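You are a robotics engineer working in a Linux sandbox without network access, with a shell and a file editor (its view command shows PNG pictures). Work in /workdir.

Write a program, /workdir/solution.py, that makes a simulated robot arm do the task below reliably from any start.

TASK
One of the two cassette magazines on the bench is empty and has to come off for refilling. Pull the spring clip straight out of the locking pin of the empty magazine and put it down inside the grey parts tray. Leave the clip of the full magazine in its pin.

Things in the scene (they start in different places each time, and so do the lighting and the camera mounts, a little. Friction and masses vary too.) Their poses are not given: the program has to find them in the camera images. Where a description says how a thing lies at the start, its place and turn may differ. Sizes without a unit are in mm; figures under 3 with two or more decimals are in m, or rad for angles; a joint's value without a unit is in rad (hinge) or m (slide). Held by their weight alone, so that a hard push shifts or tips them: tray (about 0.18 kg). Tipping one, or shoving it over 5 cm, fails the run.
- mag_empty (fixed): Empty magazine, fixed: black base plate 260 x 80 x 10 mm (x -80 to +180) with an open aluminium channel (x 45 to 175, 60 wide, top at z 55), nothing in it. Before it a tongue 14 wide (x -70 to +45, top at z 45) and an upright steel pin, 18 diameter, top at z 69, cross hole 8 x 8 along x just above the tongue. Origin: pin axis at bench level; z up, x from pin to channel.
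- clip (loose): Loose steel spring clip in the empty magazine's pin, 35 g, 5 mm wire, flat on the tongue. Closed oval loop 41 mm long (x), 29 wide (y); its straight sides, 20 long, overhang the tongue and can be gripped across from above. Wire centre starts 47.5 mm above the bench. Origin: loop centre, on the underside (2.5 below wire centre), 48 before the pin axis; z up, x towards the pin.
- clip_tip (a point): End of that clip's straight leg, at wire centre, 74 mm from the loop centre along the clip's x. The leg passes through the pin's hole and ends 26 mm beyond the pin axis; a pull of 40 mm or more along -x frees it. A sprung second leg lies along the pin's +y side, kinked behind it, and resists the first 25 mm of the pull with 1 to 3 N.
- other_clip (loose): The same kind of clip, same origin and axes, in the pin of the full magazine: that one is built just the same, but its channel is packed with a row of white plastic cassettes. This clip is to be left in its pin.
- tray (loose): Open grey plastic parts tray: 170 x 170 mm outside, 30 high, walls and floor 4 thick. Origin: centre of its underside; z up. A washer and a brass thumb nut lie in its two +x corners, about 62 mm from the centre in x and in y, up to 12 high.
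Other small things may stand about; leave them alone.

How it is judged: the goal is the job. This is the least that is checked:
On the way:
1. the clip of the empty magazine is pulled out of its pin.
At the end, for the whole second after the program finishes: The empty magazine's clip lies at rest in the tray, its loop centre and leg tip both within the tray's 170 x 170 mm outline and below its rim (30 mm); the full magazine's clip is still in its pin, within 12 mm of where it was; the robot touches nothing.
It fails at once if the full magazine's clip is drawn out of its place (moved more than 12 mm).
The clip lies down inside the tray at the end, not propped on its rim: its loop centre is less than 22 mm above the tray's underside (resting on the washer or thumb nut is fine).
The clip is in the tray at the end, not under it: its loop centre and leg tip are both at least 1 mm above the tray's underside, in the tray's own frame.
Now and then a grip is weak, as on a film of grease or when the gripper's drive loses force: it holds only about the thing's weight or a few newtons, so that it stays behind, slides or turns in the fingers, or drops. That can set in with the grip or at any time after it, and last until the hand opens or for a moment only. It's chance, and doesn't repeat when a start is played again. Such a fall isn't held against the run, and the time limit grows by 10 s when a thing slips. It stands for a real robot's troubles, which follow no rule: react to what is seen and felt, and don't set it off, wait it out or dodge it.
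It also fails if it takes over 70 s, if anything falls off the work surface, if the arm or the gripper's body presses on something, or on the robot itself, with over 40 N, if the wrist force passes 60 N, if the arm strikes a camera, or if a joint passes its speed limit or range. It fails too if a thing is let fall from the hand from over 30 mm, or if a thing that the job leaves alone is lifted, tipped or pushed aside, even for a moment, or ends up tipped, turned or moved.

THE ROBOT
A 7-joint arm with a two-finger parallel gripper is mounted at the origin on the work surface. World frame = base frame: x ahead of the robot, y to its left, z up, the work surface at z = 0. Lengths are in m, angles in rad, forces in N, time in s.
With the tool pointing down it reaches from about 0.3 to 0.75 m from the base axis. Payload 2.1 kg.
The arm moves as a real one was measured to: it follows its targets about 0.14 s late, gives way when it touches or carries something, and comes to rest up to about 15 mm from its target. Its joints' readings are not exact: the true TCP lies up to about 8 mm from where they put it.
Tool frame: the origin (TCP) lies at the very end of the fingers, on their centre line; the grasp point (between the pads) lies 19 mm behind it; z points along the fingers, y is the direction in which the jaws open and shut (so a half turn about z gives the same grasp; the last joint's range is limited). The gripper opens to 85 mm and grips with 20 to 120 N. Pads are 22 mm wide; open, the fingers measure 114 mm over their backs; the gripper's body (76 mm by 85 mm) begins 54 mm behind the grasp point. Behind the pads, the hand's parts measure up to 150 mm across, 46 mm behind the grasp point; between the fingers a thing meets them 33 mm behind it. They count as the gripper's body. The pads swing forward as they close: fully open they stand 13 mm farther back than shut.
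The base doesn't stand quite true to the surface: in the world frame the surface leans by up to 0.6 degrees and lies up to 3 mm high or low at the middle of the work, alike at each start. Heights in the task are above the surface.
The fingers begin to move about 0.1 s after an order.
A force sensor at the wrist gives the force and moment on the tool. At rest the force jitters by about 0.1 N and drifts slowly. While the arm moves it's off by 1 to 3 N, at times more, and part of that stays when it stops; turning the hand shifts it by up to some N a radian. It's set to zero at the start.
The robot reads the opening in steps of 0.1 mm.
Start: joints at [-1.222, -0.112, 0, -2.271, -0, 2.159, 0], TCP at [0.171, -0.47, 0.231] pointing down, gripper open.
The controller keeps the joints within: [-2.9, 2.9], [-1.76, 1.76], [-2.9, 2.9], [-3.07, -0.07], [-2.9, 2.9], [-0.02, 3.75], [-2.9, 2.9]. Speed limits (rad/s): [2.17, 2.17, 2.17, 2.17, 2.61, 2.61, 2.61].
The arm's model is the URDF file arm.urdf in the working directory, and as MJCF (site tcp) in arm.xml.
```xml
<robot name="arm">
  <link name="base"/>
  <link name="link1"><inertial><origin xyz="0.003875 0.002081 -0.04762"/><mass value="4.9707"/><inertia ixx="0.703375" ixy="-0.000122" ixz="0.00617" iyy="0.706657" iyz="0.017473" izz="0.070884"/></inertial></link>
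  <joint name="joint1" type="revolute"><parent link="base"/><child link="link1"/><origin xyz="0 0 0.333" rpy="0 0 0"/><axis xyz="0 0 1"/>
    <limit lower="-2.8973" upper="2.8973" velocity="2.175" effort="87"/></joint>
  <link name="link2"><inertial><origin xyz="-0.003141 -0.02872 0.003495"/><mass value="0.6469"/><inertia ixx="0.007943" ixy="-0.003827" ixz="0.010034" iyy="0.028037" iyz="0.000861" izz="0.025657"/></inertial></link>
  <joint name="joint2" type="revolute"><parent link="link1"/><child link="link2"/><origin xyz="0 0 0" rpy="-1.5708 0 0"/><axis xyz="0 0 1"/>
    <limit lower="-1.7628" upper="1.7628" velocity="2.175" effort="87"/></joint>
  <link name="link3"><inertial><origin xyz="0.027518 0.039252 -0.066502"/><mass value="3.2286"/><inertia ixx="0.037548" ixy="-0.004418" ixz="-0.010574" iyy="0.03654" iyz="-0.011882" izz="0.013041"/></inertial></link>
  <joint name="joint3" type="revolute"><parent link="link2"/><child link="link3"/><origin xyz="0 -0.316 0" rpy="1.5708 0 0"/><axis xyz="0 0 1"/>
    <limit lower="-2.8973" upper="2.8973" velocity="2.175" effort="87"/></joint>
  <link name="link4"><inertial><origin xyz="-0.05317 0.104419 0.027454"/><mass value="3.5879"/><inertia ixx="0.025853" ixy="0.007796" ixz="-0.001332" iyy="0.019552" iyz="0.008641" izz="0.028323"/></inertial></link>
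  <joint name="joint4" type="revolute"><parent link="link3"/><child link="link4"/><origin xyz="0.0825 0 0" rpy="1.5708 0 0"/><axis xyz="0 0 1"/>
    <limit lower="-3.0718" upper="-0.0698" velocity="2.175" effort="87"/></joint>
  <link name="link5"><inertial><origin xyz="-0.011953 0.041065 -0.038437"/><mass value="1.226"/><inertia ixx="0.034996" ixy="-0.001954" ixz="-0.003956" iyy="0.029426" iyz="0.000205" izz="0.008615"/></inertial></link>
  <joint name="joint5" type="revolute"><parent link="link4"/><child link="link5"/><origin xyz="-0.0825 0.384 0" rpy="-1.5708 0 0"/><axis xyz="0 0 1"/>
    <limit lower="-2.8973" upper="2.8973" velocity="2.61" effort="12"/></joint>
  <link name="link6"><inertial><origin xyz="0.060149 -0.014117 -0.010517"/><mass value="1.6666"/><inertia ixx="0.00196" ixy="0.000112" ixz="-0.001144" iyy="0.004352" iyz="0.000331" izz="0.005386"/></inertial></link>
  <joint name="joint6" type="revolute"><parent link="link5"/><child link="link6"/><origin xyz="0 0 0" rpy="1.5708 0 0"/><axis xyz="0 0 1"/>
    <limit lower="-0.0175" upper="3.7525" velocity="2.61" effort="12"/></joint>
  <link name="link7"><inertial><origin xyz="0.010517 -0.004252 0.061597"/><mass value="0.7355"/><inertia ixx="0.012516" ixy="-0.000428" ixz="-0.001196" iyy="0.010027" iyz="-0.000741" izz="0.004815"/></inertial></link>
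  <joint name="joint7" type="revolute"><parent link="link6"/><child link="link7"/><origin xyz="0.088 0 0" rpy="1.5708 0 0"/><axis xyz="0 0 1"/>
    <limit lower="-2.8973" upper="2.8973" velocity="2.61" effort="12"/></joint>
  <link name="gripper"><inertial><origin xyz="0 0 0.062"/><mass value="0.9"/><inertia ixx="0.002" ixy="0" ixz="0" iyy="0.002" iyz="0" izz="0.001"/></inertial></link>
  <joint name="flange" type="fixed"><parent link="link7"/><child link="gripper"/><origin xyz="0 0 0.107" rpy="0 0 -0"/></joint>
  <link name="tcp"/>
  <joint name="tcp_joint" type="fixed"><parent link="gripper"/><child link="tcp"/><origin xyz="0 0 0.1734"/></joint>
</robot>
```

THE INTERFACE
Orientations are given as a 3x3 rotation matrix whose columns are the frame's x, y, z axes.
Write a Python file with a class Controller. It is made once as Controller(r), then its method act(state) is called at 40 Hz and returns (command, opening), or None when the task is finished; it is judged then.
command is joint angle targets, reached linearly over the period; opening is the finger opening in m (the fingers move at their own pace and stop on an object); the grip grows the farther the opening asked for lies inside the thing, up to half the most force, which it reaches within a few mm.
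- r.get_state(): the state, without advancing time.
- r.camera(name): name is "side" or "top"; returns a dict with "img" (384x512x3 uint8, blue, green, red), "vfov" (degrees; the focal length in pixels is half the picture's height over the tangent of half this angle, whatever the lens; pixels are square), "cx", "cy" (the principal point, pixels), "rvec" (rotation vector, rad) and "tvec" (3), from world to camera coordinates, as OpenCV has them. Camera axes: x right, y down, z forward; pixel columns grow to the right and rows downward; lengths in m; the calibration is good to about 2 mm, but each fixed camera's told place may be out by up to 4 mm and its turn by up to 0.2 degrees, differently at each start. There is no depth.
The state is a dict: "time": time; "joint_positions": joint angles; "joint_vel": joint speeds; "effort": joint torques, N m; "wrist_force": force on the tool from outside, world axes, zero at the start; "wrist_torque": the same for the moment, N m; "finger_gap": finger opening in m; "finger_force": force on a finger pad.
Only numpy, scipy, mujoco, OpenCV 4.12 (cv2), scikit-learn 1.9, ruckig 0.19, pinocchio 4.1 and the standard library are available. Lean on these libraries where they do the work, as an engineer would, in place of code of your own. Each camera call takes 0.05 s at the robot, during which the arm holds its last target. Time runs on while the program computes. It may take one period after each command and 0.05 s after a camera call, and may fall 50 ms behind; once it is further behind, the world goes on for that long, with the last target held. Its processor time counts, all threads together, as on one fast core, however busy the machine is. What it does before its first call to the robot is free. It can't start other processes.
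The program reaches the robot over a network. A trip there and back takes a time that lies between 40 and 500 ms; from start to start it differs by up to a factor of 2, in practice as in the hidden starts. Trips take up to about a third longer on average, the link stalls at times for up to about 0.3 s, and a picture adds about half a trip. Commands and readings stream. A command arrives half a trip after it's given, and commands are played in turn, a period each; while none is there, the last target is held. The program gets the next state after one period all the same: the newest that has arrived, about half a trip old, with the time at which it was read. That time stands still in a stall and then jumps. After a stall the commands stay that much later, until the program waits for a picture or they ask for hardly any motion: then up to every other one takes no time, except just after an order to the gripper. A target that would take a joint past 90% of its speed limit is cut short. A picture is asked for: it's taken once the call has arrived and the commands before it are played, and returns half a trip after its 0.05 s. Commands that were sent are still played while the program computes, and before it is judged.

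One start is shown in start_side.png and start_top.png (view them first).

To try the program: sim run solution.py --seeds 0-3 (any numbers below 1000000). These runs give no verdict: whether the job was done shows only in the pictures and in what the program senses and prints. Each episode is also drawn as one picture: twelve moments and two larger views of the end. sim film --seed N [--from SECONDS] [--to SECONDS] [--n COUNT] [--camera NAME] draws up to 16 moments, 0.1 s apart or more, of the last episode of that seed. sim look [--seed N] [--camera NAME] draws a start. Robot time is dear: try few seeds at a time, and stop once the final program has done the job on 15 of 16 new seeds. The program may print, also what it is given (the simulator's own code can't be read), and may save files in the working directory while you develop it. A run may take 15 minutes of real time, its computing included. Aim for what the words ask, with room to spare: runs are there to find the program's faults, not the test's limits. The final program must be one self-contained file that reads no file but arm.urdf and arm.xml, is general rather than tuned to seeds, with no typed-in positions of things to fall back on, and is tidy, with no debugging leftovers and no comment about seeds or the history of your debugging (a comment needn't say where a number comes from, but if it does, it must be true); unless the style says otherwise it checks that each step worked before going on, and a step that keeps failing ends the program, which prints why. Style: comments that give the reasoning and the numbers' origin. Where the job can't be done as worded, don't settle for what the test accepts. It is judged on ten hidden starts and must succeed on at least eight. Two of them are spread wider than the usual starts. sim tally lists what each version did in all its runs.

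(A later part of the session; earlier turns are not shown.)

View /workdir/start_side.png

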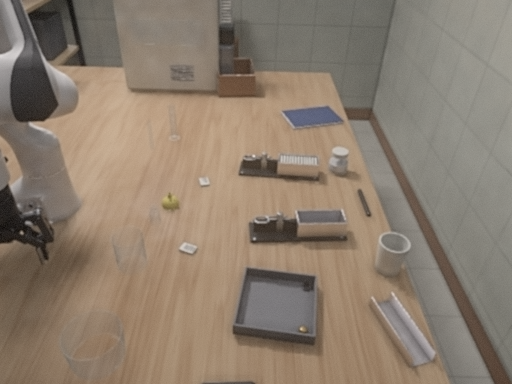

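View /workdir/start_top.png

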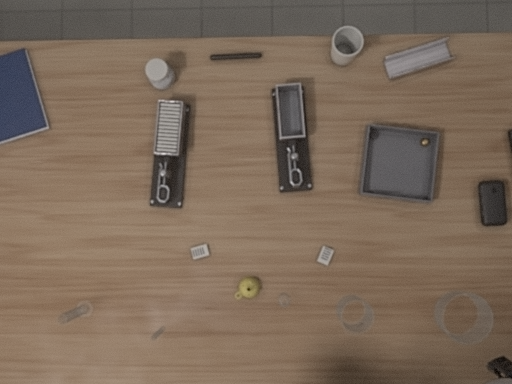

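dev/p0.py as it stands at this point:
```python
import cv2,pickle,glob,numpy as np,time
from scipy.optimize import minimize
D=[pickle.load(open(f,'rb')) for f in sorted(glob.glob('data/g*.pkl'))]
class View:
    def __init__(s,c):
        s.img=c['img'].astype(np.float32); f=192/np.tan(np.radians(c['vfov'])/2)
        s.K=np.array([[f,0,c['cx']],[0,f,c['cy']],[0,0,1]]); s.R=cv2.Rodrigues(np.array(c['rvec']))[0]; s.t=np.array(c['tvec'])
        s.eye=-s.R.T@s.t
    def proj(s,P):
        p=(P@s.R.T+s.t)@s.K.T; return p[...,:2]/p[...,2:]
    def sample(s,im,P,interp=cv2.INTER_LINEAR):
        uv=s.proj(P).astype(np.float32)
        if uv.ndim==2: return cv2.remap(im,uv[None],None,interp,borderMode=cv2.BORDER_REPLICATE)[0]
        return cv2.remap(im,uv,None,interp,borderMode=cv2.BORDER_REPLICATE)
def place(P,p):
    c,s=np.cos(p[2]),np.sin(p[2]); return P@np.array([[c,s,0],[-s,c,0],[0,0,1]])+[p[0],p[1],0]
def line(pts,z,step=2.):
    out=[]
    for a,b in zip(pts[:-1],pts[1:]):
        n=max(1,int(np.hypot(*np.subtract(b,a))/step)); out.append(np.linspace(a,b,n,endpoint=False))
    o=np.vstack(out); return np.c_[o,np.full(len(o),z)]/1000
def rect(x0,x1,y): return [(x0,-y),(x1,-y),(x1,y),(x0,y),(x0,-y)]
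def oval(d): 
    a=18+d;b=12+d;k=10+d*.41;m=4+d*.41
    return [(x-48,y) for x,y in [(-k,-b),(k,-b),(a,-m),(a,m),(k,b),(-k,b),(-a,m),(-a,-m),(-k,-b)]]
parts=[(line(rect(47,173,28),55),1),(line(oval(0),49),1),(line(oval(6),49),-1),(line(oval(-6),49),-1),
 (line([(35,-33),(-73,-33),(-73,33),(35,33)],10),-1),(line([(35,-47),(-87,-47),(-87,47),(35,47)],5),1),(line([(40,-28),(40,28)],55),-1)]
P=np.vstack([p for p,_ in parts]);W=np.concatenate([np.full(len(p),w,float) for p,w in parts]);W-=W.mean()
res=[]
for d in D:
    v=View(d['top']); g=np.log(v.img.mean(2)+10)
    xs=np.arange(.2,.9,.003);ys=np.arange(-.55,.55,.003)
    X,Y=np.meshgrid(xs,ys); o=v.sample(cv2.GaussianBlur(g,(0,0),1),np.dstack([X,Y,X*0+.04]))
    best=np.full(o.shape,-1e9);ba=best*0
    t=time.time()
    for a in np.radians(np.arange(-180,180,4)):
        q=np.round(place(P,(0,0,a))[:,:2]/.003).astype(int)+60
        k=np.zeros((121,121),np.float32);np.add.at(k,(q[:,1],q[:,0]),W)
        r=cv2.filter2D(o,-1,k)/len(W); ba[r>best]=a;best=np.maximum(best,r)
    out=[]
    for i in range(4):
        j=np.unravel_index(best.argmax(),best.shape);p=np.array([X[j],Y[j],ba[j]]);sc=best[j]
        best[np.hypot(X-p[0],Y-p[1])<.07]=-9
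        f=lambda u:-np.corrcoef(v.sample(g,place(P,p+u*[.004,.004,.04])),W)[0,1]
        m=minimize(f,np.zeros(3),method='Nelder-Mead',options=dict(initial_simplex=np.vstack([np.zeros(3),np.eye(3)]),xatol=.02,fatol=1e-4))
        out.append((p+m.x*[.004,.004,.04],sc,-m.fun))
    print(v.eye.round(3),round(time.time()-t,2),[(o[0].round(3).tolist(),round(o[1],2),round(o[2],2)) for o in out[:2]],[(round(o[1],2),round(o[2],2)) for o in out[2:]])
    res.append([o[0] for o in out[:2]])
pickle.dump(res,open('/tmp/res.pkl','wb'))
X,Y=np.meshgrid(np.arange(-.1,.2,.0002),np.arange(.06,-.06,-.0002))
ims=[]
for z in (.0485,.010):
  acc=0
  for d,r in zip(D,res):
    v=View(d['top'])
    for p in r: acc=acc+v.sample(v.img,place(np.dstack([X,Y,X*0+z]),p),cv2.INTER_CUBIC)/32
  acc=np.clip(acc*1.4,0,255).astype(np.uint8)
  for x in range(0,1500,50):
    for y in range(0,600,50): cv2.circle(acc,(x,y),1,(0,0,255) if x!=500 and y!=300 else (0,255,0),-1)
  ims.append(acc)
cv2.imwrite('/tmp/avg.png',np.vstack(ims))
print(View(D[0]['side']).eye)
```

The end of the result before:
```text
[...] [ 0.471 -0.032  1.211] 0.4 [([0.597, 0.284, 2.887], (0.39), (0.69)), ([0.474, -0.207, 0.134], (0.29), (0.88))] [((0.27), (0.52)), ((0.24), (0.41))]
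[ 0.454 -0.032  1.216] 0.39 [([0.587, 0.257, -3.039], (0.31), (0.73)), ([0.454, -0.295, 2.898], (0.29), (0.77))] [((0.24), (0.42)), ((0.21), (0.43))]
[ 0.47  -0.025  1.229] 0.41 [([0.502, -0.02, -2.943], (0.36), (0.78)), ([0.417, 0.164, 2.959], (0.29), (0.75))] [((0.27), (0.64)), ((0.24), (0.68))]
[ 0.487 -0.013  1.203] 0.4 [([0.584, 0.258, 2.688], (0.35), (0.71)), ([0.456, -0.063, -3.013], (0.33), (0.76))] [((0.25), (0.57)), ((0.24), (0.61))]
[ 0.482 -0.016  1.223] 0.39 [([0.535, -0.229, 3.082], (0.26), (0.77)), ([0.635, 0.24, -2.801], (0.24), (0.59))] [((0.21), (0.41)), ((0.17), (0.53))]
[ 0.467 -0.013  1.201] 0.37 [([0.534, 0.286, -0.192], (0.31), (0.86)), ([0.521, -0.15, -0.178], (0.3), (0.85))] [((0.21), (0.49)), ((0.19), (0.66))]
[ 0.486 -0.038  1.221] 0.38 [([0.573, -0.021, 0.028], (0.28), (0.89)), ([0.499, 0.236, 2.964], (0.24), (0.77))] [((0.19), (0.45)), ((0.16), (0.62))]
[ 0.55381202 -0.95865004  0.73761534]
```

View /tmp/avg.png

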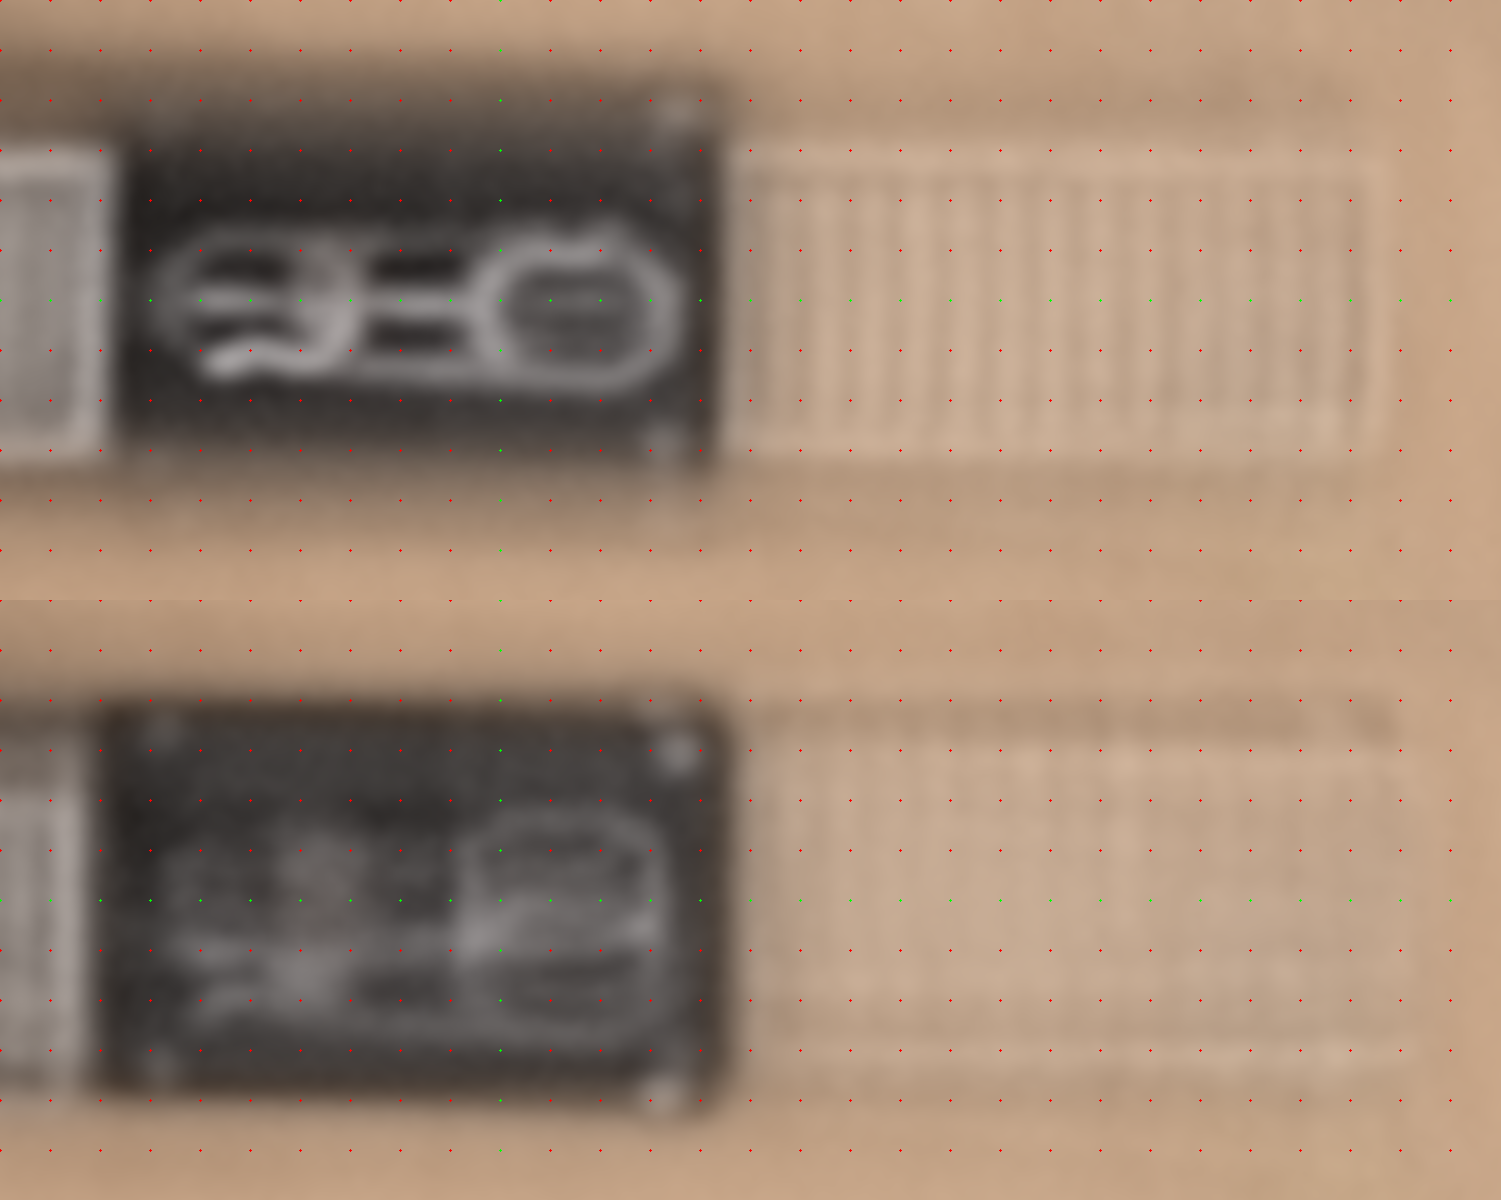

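```bash
cd /workdir; cat > dev/p1.py <<'E'
exec(open('dev/p0.py').read().split('parts=')[0])
def pat(*parts):
    P=np.vstack([p for p,_ in parts]);W=np.concatenate([np.full(len(p),w,float) for p,w in parts]);W-=W.mean();return P,W/np.abs(W).sum()*2
MO=pat((line(rect(-73,172,30),15),1),(line(rect(-60,160,15),15),1),(line(rect(-92,195,52),10),-1))
def clip(z): return [(line(oval(0),z),1),(line(oval(5.5),z),-1),(line(oval(-5.5),z),-1)]
MR=pat((line(rect(47,173,28),55),1),*clip(48.5),(line([(35,-30),(-70,-30)],10),-1),(line([(35,30),(-70,30)],10),-1),(line([(40,-28),(40,28)],55),-1),(line(rect(53,167,22.5),55),-1),(line([(60,-34),(170,-34)],55),-1),(line([(60,34),(170,34)],55),-1))
TO=pat((line(rect(-79,79,79),20),1),(line(rect(-40,40,40),4),1),(line(rect(-94,94,94),20),-1))
def search(v,im,pt,angs,n,z,sep):
    P,W=pt;st=.005
    X,Y=np.meshgrid(np.arange(.15,.95,st),np.arange(-.6,.6,st)); o=v.sample(cv2.GaussianBlur(im,(0,0),1),np.dstack([X,Y,X*0+z]))
    best=np.full(o.shape,-1e9);ba=best*0
    c=P.mean(0)*[1,1,0]
    for a in np.radians(angs):
        q=np.round(place(P-c,(0,0,a))[:,:2]/st).astype(int)+35
        k=np.zeros((71,71),np.float32);np.add.at(k,(q[:,1],q[:,0]),W)
        r=cv2.filter2D(o,-1,k); ba[r>best]=a;best=np.maximum(best,r)
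    out=[]
    for i in range(n):
        j=np.unravel_index(best.argmax(),best.shape);p=np.array([X[j],Y[j],ba[j]]);out.append((p,best[j]))
        best[np.hypot(X-p[0],Y-p[1])<sep]=-9
    return out,c
def refine(v,im,pt,p):
    P,W=pt;S=np.array([.004,.004,.04])
    f=lambda u:-np.corrcoef(v.sample(im,place(P,p+u*S)),W)[0,1]
    m=minimize(f,np.zeros(3),method='Nelder-Mead',options=dict(initial_simplex=np.vstack([np.zeros(3),np.eye(3)]),xatol=.02,fatol=1e-4))
    return p+m.x*S,-m.fun
res=[];NN=[]
for d in D:
    v=View(d['top']); g=np.log(v.img.mean(2)+10)
    b=cv2.GaussianBlur(v.img,(0,0),.7); ch=(b[...,2]-b[...,0])/(b[...,2]+b[...,0]+30); N=np.clip(2.2-2.4*ch/np.median(ch),0,1)
    NN.append(N)
    out,c=search(v,N,MO,np.arange(0,180,4),4,.015,.08)
    r=[]
    for p,sc in out:
        cand=[]
        for a in (p[2],p[2]-np.pi):
            q=np.r_[place(-c[None],(p[0],p[1],a))[0,:2],a]
            q,_=refine(v,N,MO,q);q,_=refine(v,cv2.GaussianBlur(g,(0,0),1),MR,q)
            cand.append(refine(v,g,MR,q))
        cand.sort(key=lambda x:-x[1]); r.append((cand[0][0],sc,cand[0][1],cand[1][1]))
    to,_=search(v,N,TO,np.arange(-45,45,4),2,.02,.1)
    print([(x[0].round(3).tolist(),np.round(x[1:],2).tolist()) for x in r[:2]],[np.round(x[1:],2).tolist() for x in r[2:]],[round(x[1],2) for x in to])
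    res.append([x[0] for x in r[:2]])
cv2.imwrite('/tmp/N.png',np.vstack([np.hstack(NN[i:i+4]) for i in range(0,16,4)])*255)
exec("pickle"+open('dev/p0.py').read().split('\npickle')[1])
E
python dev/p1.py | sed 's/np.float64//g'
```

View /tmp/avg.png

View /tmp/N.png

```text
[([0.616, 0.069, 0.225], [0.98, 0.83, 0.21]), ([0.601, 0.309, 0.251], [0.95, 0.51, 0.11])] [[0.62, 0.24, 0.01], [0.58, 0.28, 0.08]] [(0.93), (0.51)]
[([0.554, -0.091, 0.041], [0.97, 0.83, 0.05]), ([0.523, 0.258, -0.163], [0.96, 0.42, 0.12])] [[0.58, 0.83, 0.14], [0.56, 0.83, 0.18]] [(0.92), (0.56)]
[([0.601, -0.29, -0.239], [0.97, 0.53, 0.04]), ([0.622, 0.25, -0.207], [0.96, 0.78, 0.2])] [[0.58, 0.53, 0.04], [0.57, 0.54, 0.29]] [(0.92), (0.47)]
[([0.509, -0.256, -0.244], [0.99, 0.84, 0.21]), ([0.642, 0.259, -0.519], [0.92, 0.54, 0.16])] [[0.61, 0.26, 0.02], [0.58, 0.84, 0.21]] [(0.91), (0.55)]
[([0.519, -0.03, -0.117], [0.98, 0.57, 0.09]), ([0.454, -0.156, -0.114], [0.98, 0.87, 0.13])] [[0.59, 0.23, 0.12], [0.59, 0.18, 0.1]] [(0.93), (0.55)]
[([0.581, -0.249, -0.139], [0.98, 0.81, 0.07]), ([0.571, 0.304, 0.214], [0.95, 0.57, 0.08])] [[0.58, 0.81, 0.13], [0.56, 0.21, 0.11]] [(0.94), (0.58)]
[([0.596, -0.306, 0.1], [0.98, 0.65, 0.16]), ([0.596, 0.328, -0.212], [0.93, 0.77, 0.24])] [[0.6, 0.22, 0.06], [0.58, 0.16, 0.06]] [(0.91), (0.56)]
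[([0.598, 0.015, 0.397], [0.94, 0.6, 0.07]), ([0.663, -0.222, -0.062], [0.92, 0.49, 0.12])] [[0.59, 0.22, 0.12], [0.58, 0.18, 0.05]] [(0.93), (0.55)]
[([0.594, -0.015, -0.413], [0.98, 0.67, 0.06]), ([0.562, 0.304, 0.233], [0.96, 0.49, 0.18])] [[0.58, 0.16, 0.08], [0.57, 0.49, 0.18]] [(0.91), (0.57)]
[([0.476, -0.206, 0.133], [0.98, 0.86, 0.2]), ([0.632, 0.277, -0.312], [0.92, 0.55, 0.13])] [[0.65, 0.34, 0.26], [0.58, 0.17, 0.06]] [(0.93), (0.52)]
[([0.488, -0.304, -0.178], [0.99, 0.87, 0.27]), ([0.619, 0.262, 0.057], [0.93, 0.54, 0.13])] [[0.61, 0.26, 0.05], [0.58, 0.87, 0.26]] [(0.94), (0.53)]
[([0.448, 0.158, -0.237], [0.97, 0.8, 0.2]), ([0.536, -0.015, 0.24], [0.96, 0.62, 0.14])] [[0.62, 0.24, 0.02], [0.58, 0.22, 0.09]] [(0.93), (0.55)]
[([0.618, 0.24, -0.419], [0.98, 0.54, 0.11]), ([0.494, -0.059, 0.182], [0.97, 0.82, 0.16])] [[0.58, 0.16, 0.12], [0.57, 0.82, 0.16]] [(0.82), (0.52)]
[([0.664, 0.252, 0.348], [0.97, 0.66, 0.14]), ([0.571, -0.23, -0.124], [0.96, 0.86, 0.13])] [[0.58, 0.29, -0.05], [0.57, 0.66, 0.13]] [(0.9), (0.46)]
[([0.522, -0.15, -0.161], [0.98, 0.82, 0.15]), ([0.536, 0.286, -0.173], [0.98, 0.69, 0.1])] [[0.62, 0.16, 0.16], [0.57, 0.17, 0.08]] [(0.92), (0.52)]
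[([0.534, 0.231, -0.228], [0.96, 0.9, 0.15]), ([0.573, -0.022, 0.014], [0.96, 0.69, 0.07])] [[0.57, 0.17, 0.07], [0.56, 0.69, 0.07]] [(0.9), (0.55)]
[ 0.55381202 -0.95865004  0.73761534]
[ WARN:0@4.355] global loadsave.cpp:1063 imwrite_ Unsupported depth image for selected encoder is fallbacked to CV_8U.
```

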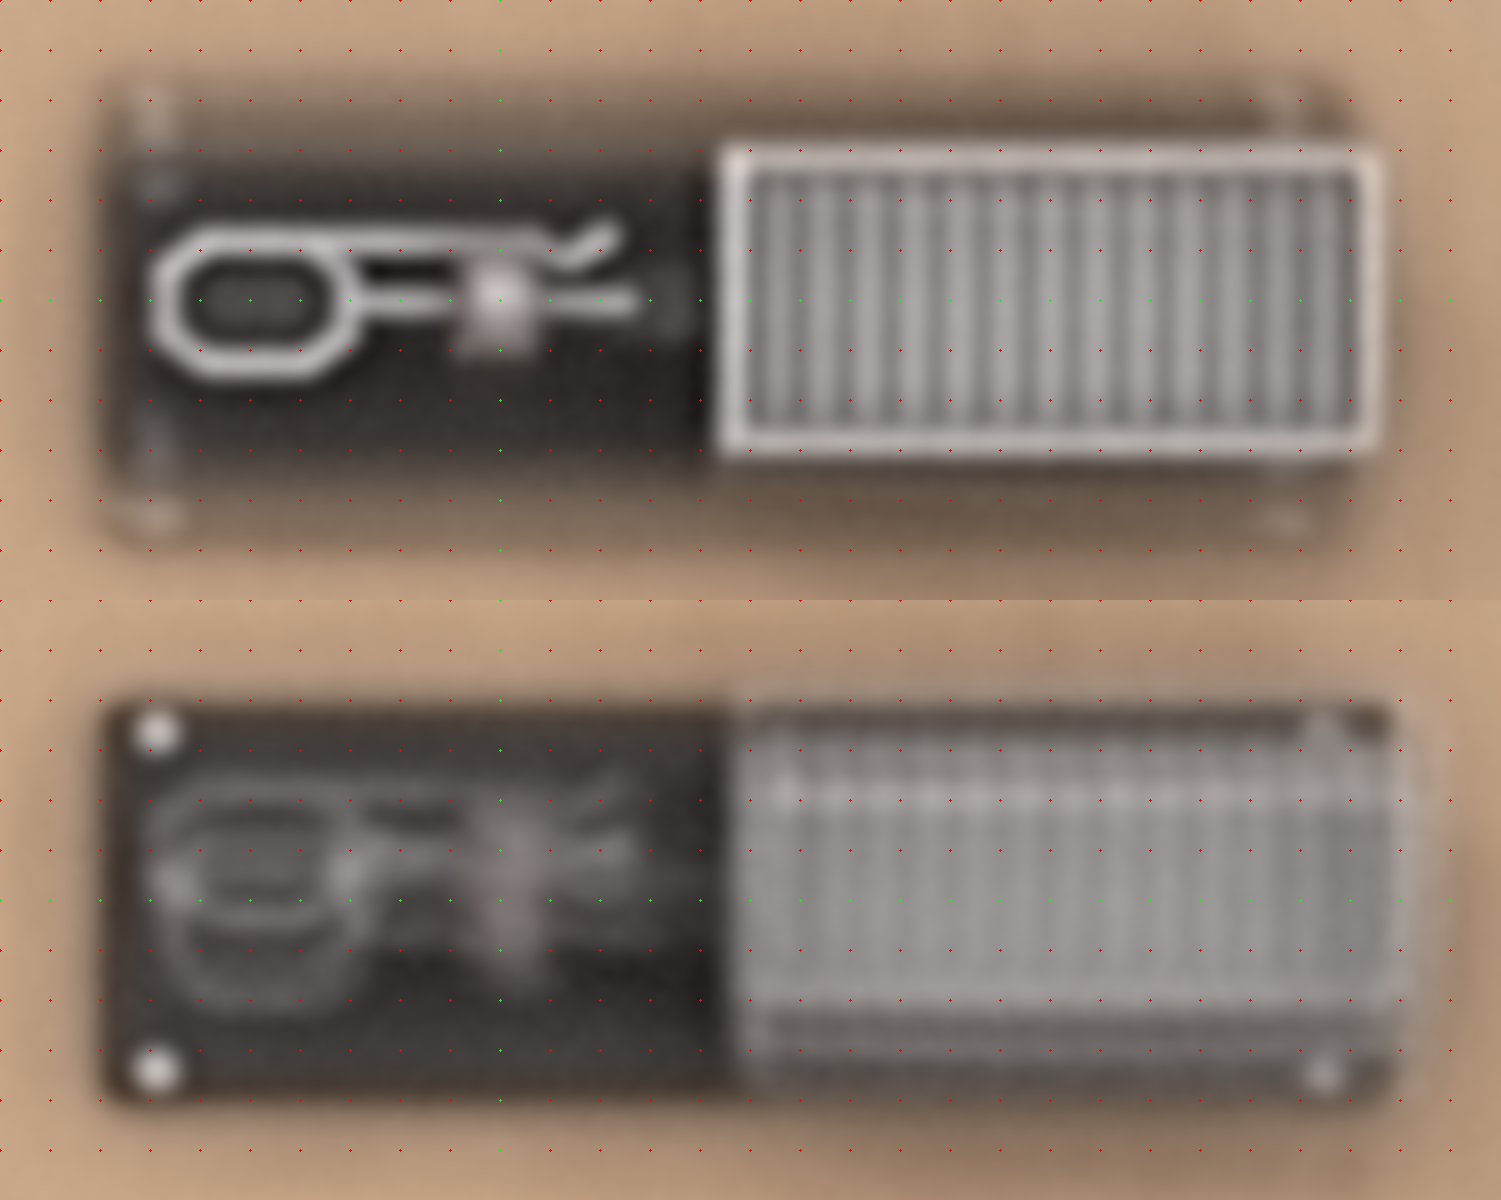

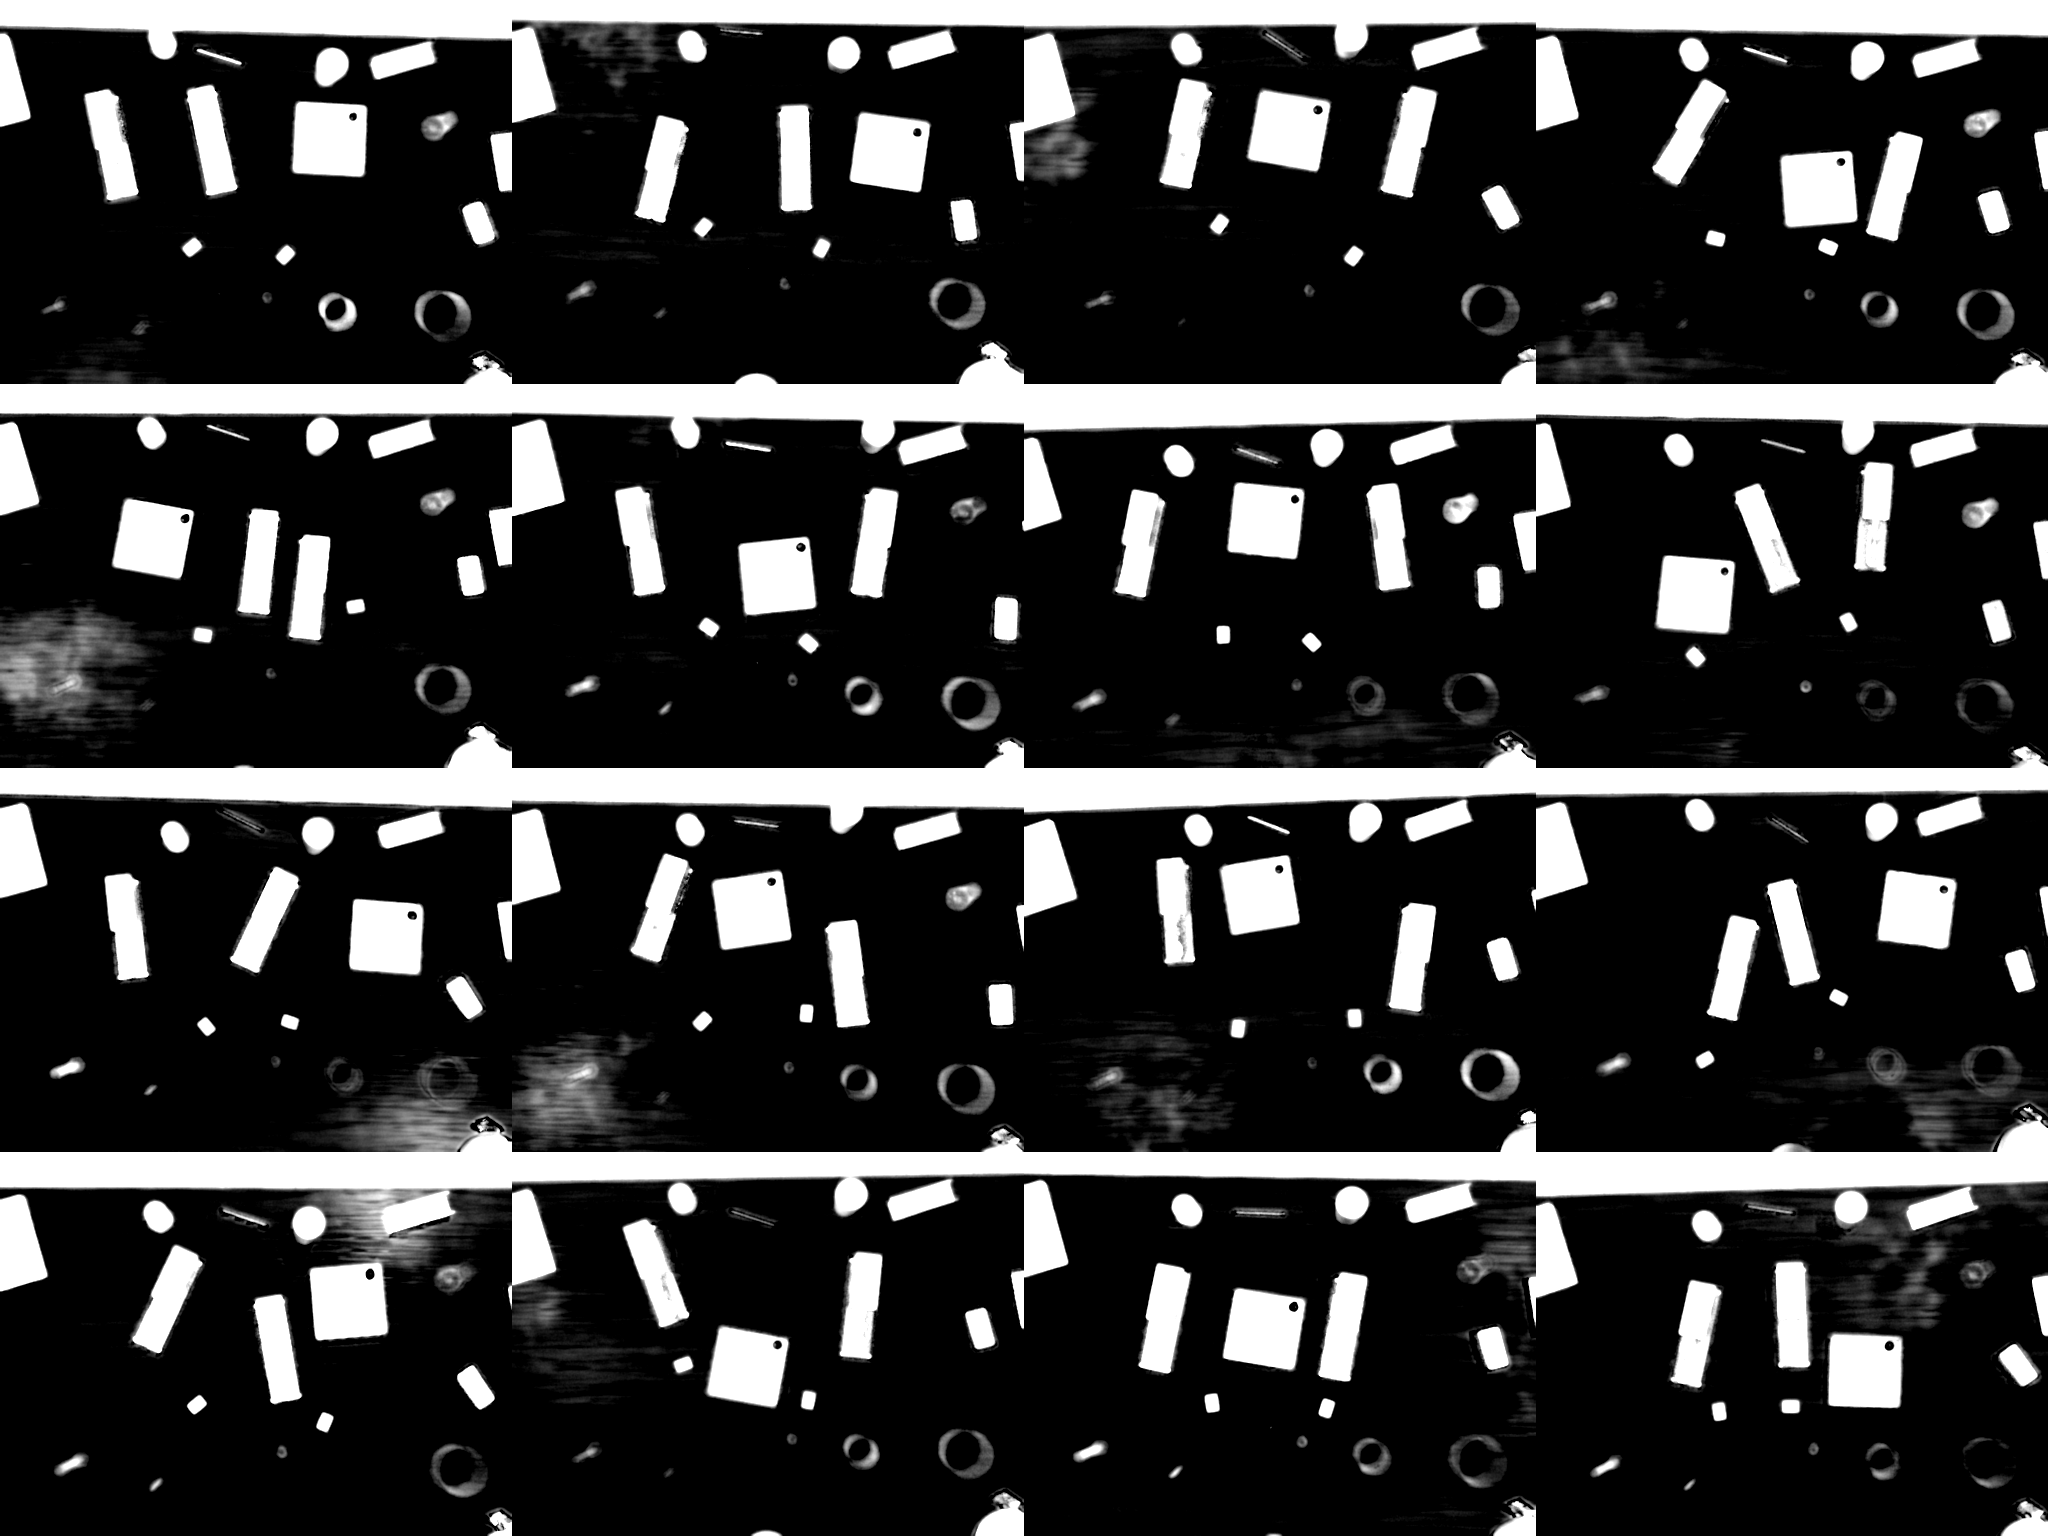

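```bash
cd /workdir; cat > dev/exp1.py <<'E'
import pickle, numpy as np, os, mujoco, cv2
from scipy.spatial.transform import Rotation as Rot
src=open('/workdir/dev/p1.py').read().split('res=[];NN')[0].replace("'dev/p0.py'","'/workdir/dev/p0.py'")
exec(src)
M=mujoco.MjModel.from_xml_path('/workdir/arm.xml');Dt=mujoco.MjData(M)
def fk(q):
    Dt.qpos[:]=q;mujoco.mj_kinematics(M,Dt);mujoco.mj_comPos(M,Dt);J=np.zeros((6,7));mujoco.mj_jacSite(M,Dt,J[:3],J[3:],0)
    return Dt.site_xpos[0].copy(),Dt.site_xmat[0].reshape(3,3).copy(),J
def ik(p,q):
    R=Rot.from_euler('z',p[3]).as_matrix()@np.diag([1,-1,-1]);q=q.copy()
    for i in range(4):
        x,Rc,J=fk(q);e=np.r_[p[:3]-x,Rot.from_matrix(R@Rc.T).as_rotvec()]
        J[:,2]=0;q+=np.linalg.lstsq(J,e,rcond=None)[0]
    return q
class Controller:
    def __init__(s,r):
        s.r=r;s.g=s.run();s.log=[];s.pics=[];s.open=.085;s.b=np.zeros(7);s.tag=''
    def act(s,st):
        s.st=st
        try: next(s.g)
        except StopIteration:
            pickle.dump((s.log,s.pics),open(f'/workdir/data/e_{os.getpid()}.pkl','wb'));return None
        s.q=ik(s.p,s.q)
        s.log.append(dict(st,ref=s.p.copy(),qr=s.q.copy(),cmd=s.q+s.b,open=s.open,tag=s.tag,x=fk(st['joint_positions'])[0]))
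        return s.q+s.b,s.open
    def mv(s,p,T):
        a=s.p.copy();n=int(T*40)
        for i in range(1,n+1):
            u=i/n;s.p=a+(p-a)*u**3*(10-15*u+6*u*u);yield
    def wait(s,T,k=0):
        for i in range(int(T*40)):
            s.b+=k/40*(s.q-s.st['joint_positions']);yield
    def pic(s): s.pics.append((s.tag,s.st,s.r.camera('top'),s.r.camera('side')))
    def run(s):
        s.q=np.array(s.st['joint_positions']);s.p=np.r_[fk(s.q)[0],-1.222]
        s.pic();v=View(s.pics[0][2]); g=np.log(v.img.mean(2)+10)
        b=cv2.GaussianBlur(v.img,(0,0),.7); ch=(b[...,2]-b[...,0])/(b[...,2]+b[...,0]+30); N=np.clip(2.2-2.4*ch/np.median(ch),0,1)
        out,c=search(v,N,MO,np.arange(-60,60,4),2,.015,.08);r=[]
        for p,sc in out:
            q=np.r_[place(-c[None],p)[0,:2],p[2]]
            q,_=refine(v,N,MO,q);q,_=refine(v,cv2.GaussianBlur(g,(0,0),1),MR,q);r.append(refine(v,g,MR,q))
        m=max(r,key=lambda x:x[1])[0];tr=search(v,N,TO,np.arange(-45,45,4),1,.02,.1)[0][0][0];print(m,tr)
        L=lambda x,z:np.r_[place(np.array([[x,0,z]]),m)[0],m[2]]
        s.tag='transit';yield from s.mv(L(-.048,.2),2.5);yield from s.wait(.8)
        s.open=.06
        s.tag='down';yield from s.mv(L(-.048,.09),1.2);yield from s.wait(.8)
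        s.tag='int';yield from s.wait(2.5,1.2);s.pic();yield from s.wait(.2)
        s.tag='probe';yield from s.mv(L(-.048,.025),1.2);yield from s.wait(.8);f0=s.st['wrist_force'].copy()
        while s.st['wrist_force'][2]-f0[2]<5 and s.p[2]>-.03:
            s.p[2]-=.012/40;yield
        yield from s.wait(.8);z=fk(s.st['joint_positions'])[0][2];print('touch',z,s.st['wrist_force']-f0);s.pic()
        s.tag='up';yield from s.mv(L(-.048,z+.028-.005),.8);yield from s.wait(.5);yield from s.wait(1.5,1.2)
        s.tag='close'
        for o in np.linspace(.06,.015,50): s.open=o;yield
        yield from s.wait(1);s.pic()
        s.tag='wiggle';p=s.p.copy();ey=np.array([-np.sin(m[2]),np.cos(m[2]),0,0])
        for dy in (.005,-.005,0): yield from s.mv(p+ey*dy,1.);yield from s.wait(.4)
        s.tag='pull';yield from s.mv(L(-.048-.06,p[2]),2);yield from s.wait(.6);s.pic()
        s.tag='lift';yield from s.mv(L(-.108,.15),1.2);yield from s.wait(.5);s.pic()
        s.tag='carry';T=np.r_[tr[:2]-.028*np.array([np.cos(m[2]),np.sin(m[2])]),.15,m[2]];yield from s.mv(T,2);T[2]=.1;yield from s.mv(T,.8);yield from s.wait(.5);yield from s.wait(1,1.2);s.pic()
        T[2]=.025;yield from s.mv(T,1);yield from s.wait(.6);f0=s.st['wrist_force'].copy();s.tag='place'
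        while s.st['wrist_force'][2]-f0[2]<4 and s.p[2]>-.03:
            s.p[2]-=.012/40;yield
        yield from s.wait(.5);print('touch',fk(s.st['joint_positions'])[0][2]);s.open=.05;yield from s.wait(.8)
        s.tag='away';T[2]=.2;yield from s.mv(T,1.2);T[:2]*=.3/np.hypot(*T[:2]);T[2]=.25;yield from s.mv(T,1.5);yield from s.wait(.3);s.pic();yield
E
sim run dev/exp1.py --seeds 1; ls data/e_* pics; python -c "import matplotlib"
```

```text
seed 1: ran (44.72 s, 0.11 s of it while the program computed)
  peaks (forces smoothed over 0.04 s; joint_speed as a share of its limit): {'wrist_N': 5.55, 'joint_speed': 0.73}
  printed:
    [0.61620826 0.06871709 0.22462923] [ 0.68       -0.21       -0.01745329]
    touch 0.00888388552158248 [-2.109983    0.0327771   5.01502704]
    touch 0.008832458133458398
seed 1 drawn, picture: /workdir/pics/film_17_1.png
1 run
data/e_2764.pkl

pics:
film_17_1.png
look_1.png
Traceback (most recent call last):
  File "<string>", line 1, in <module>
    import matplotlib
ModuleNotFoundError: No module named 'matplotlib'
```

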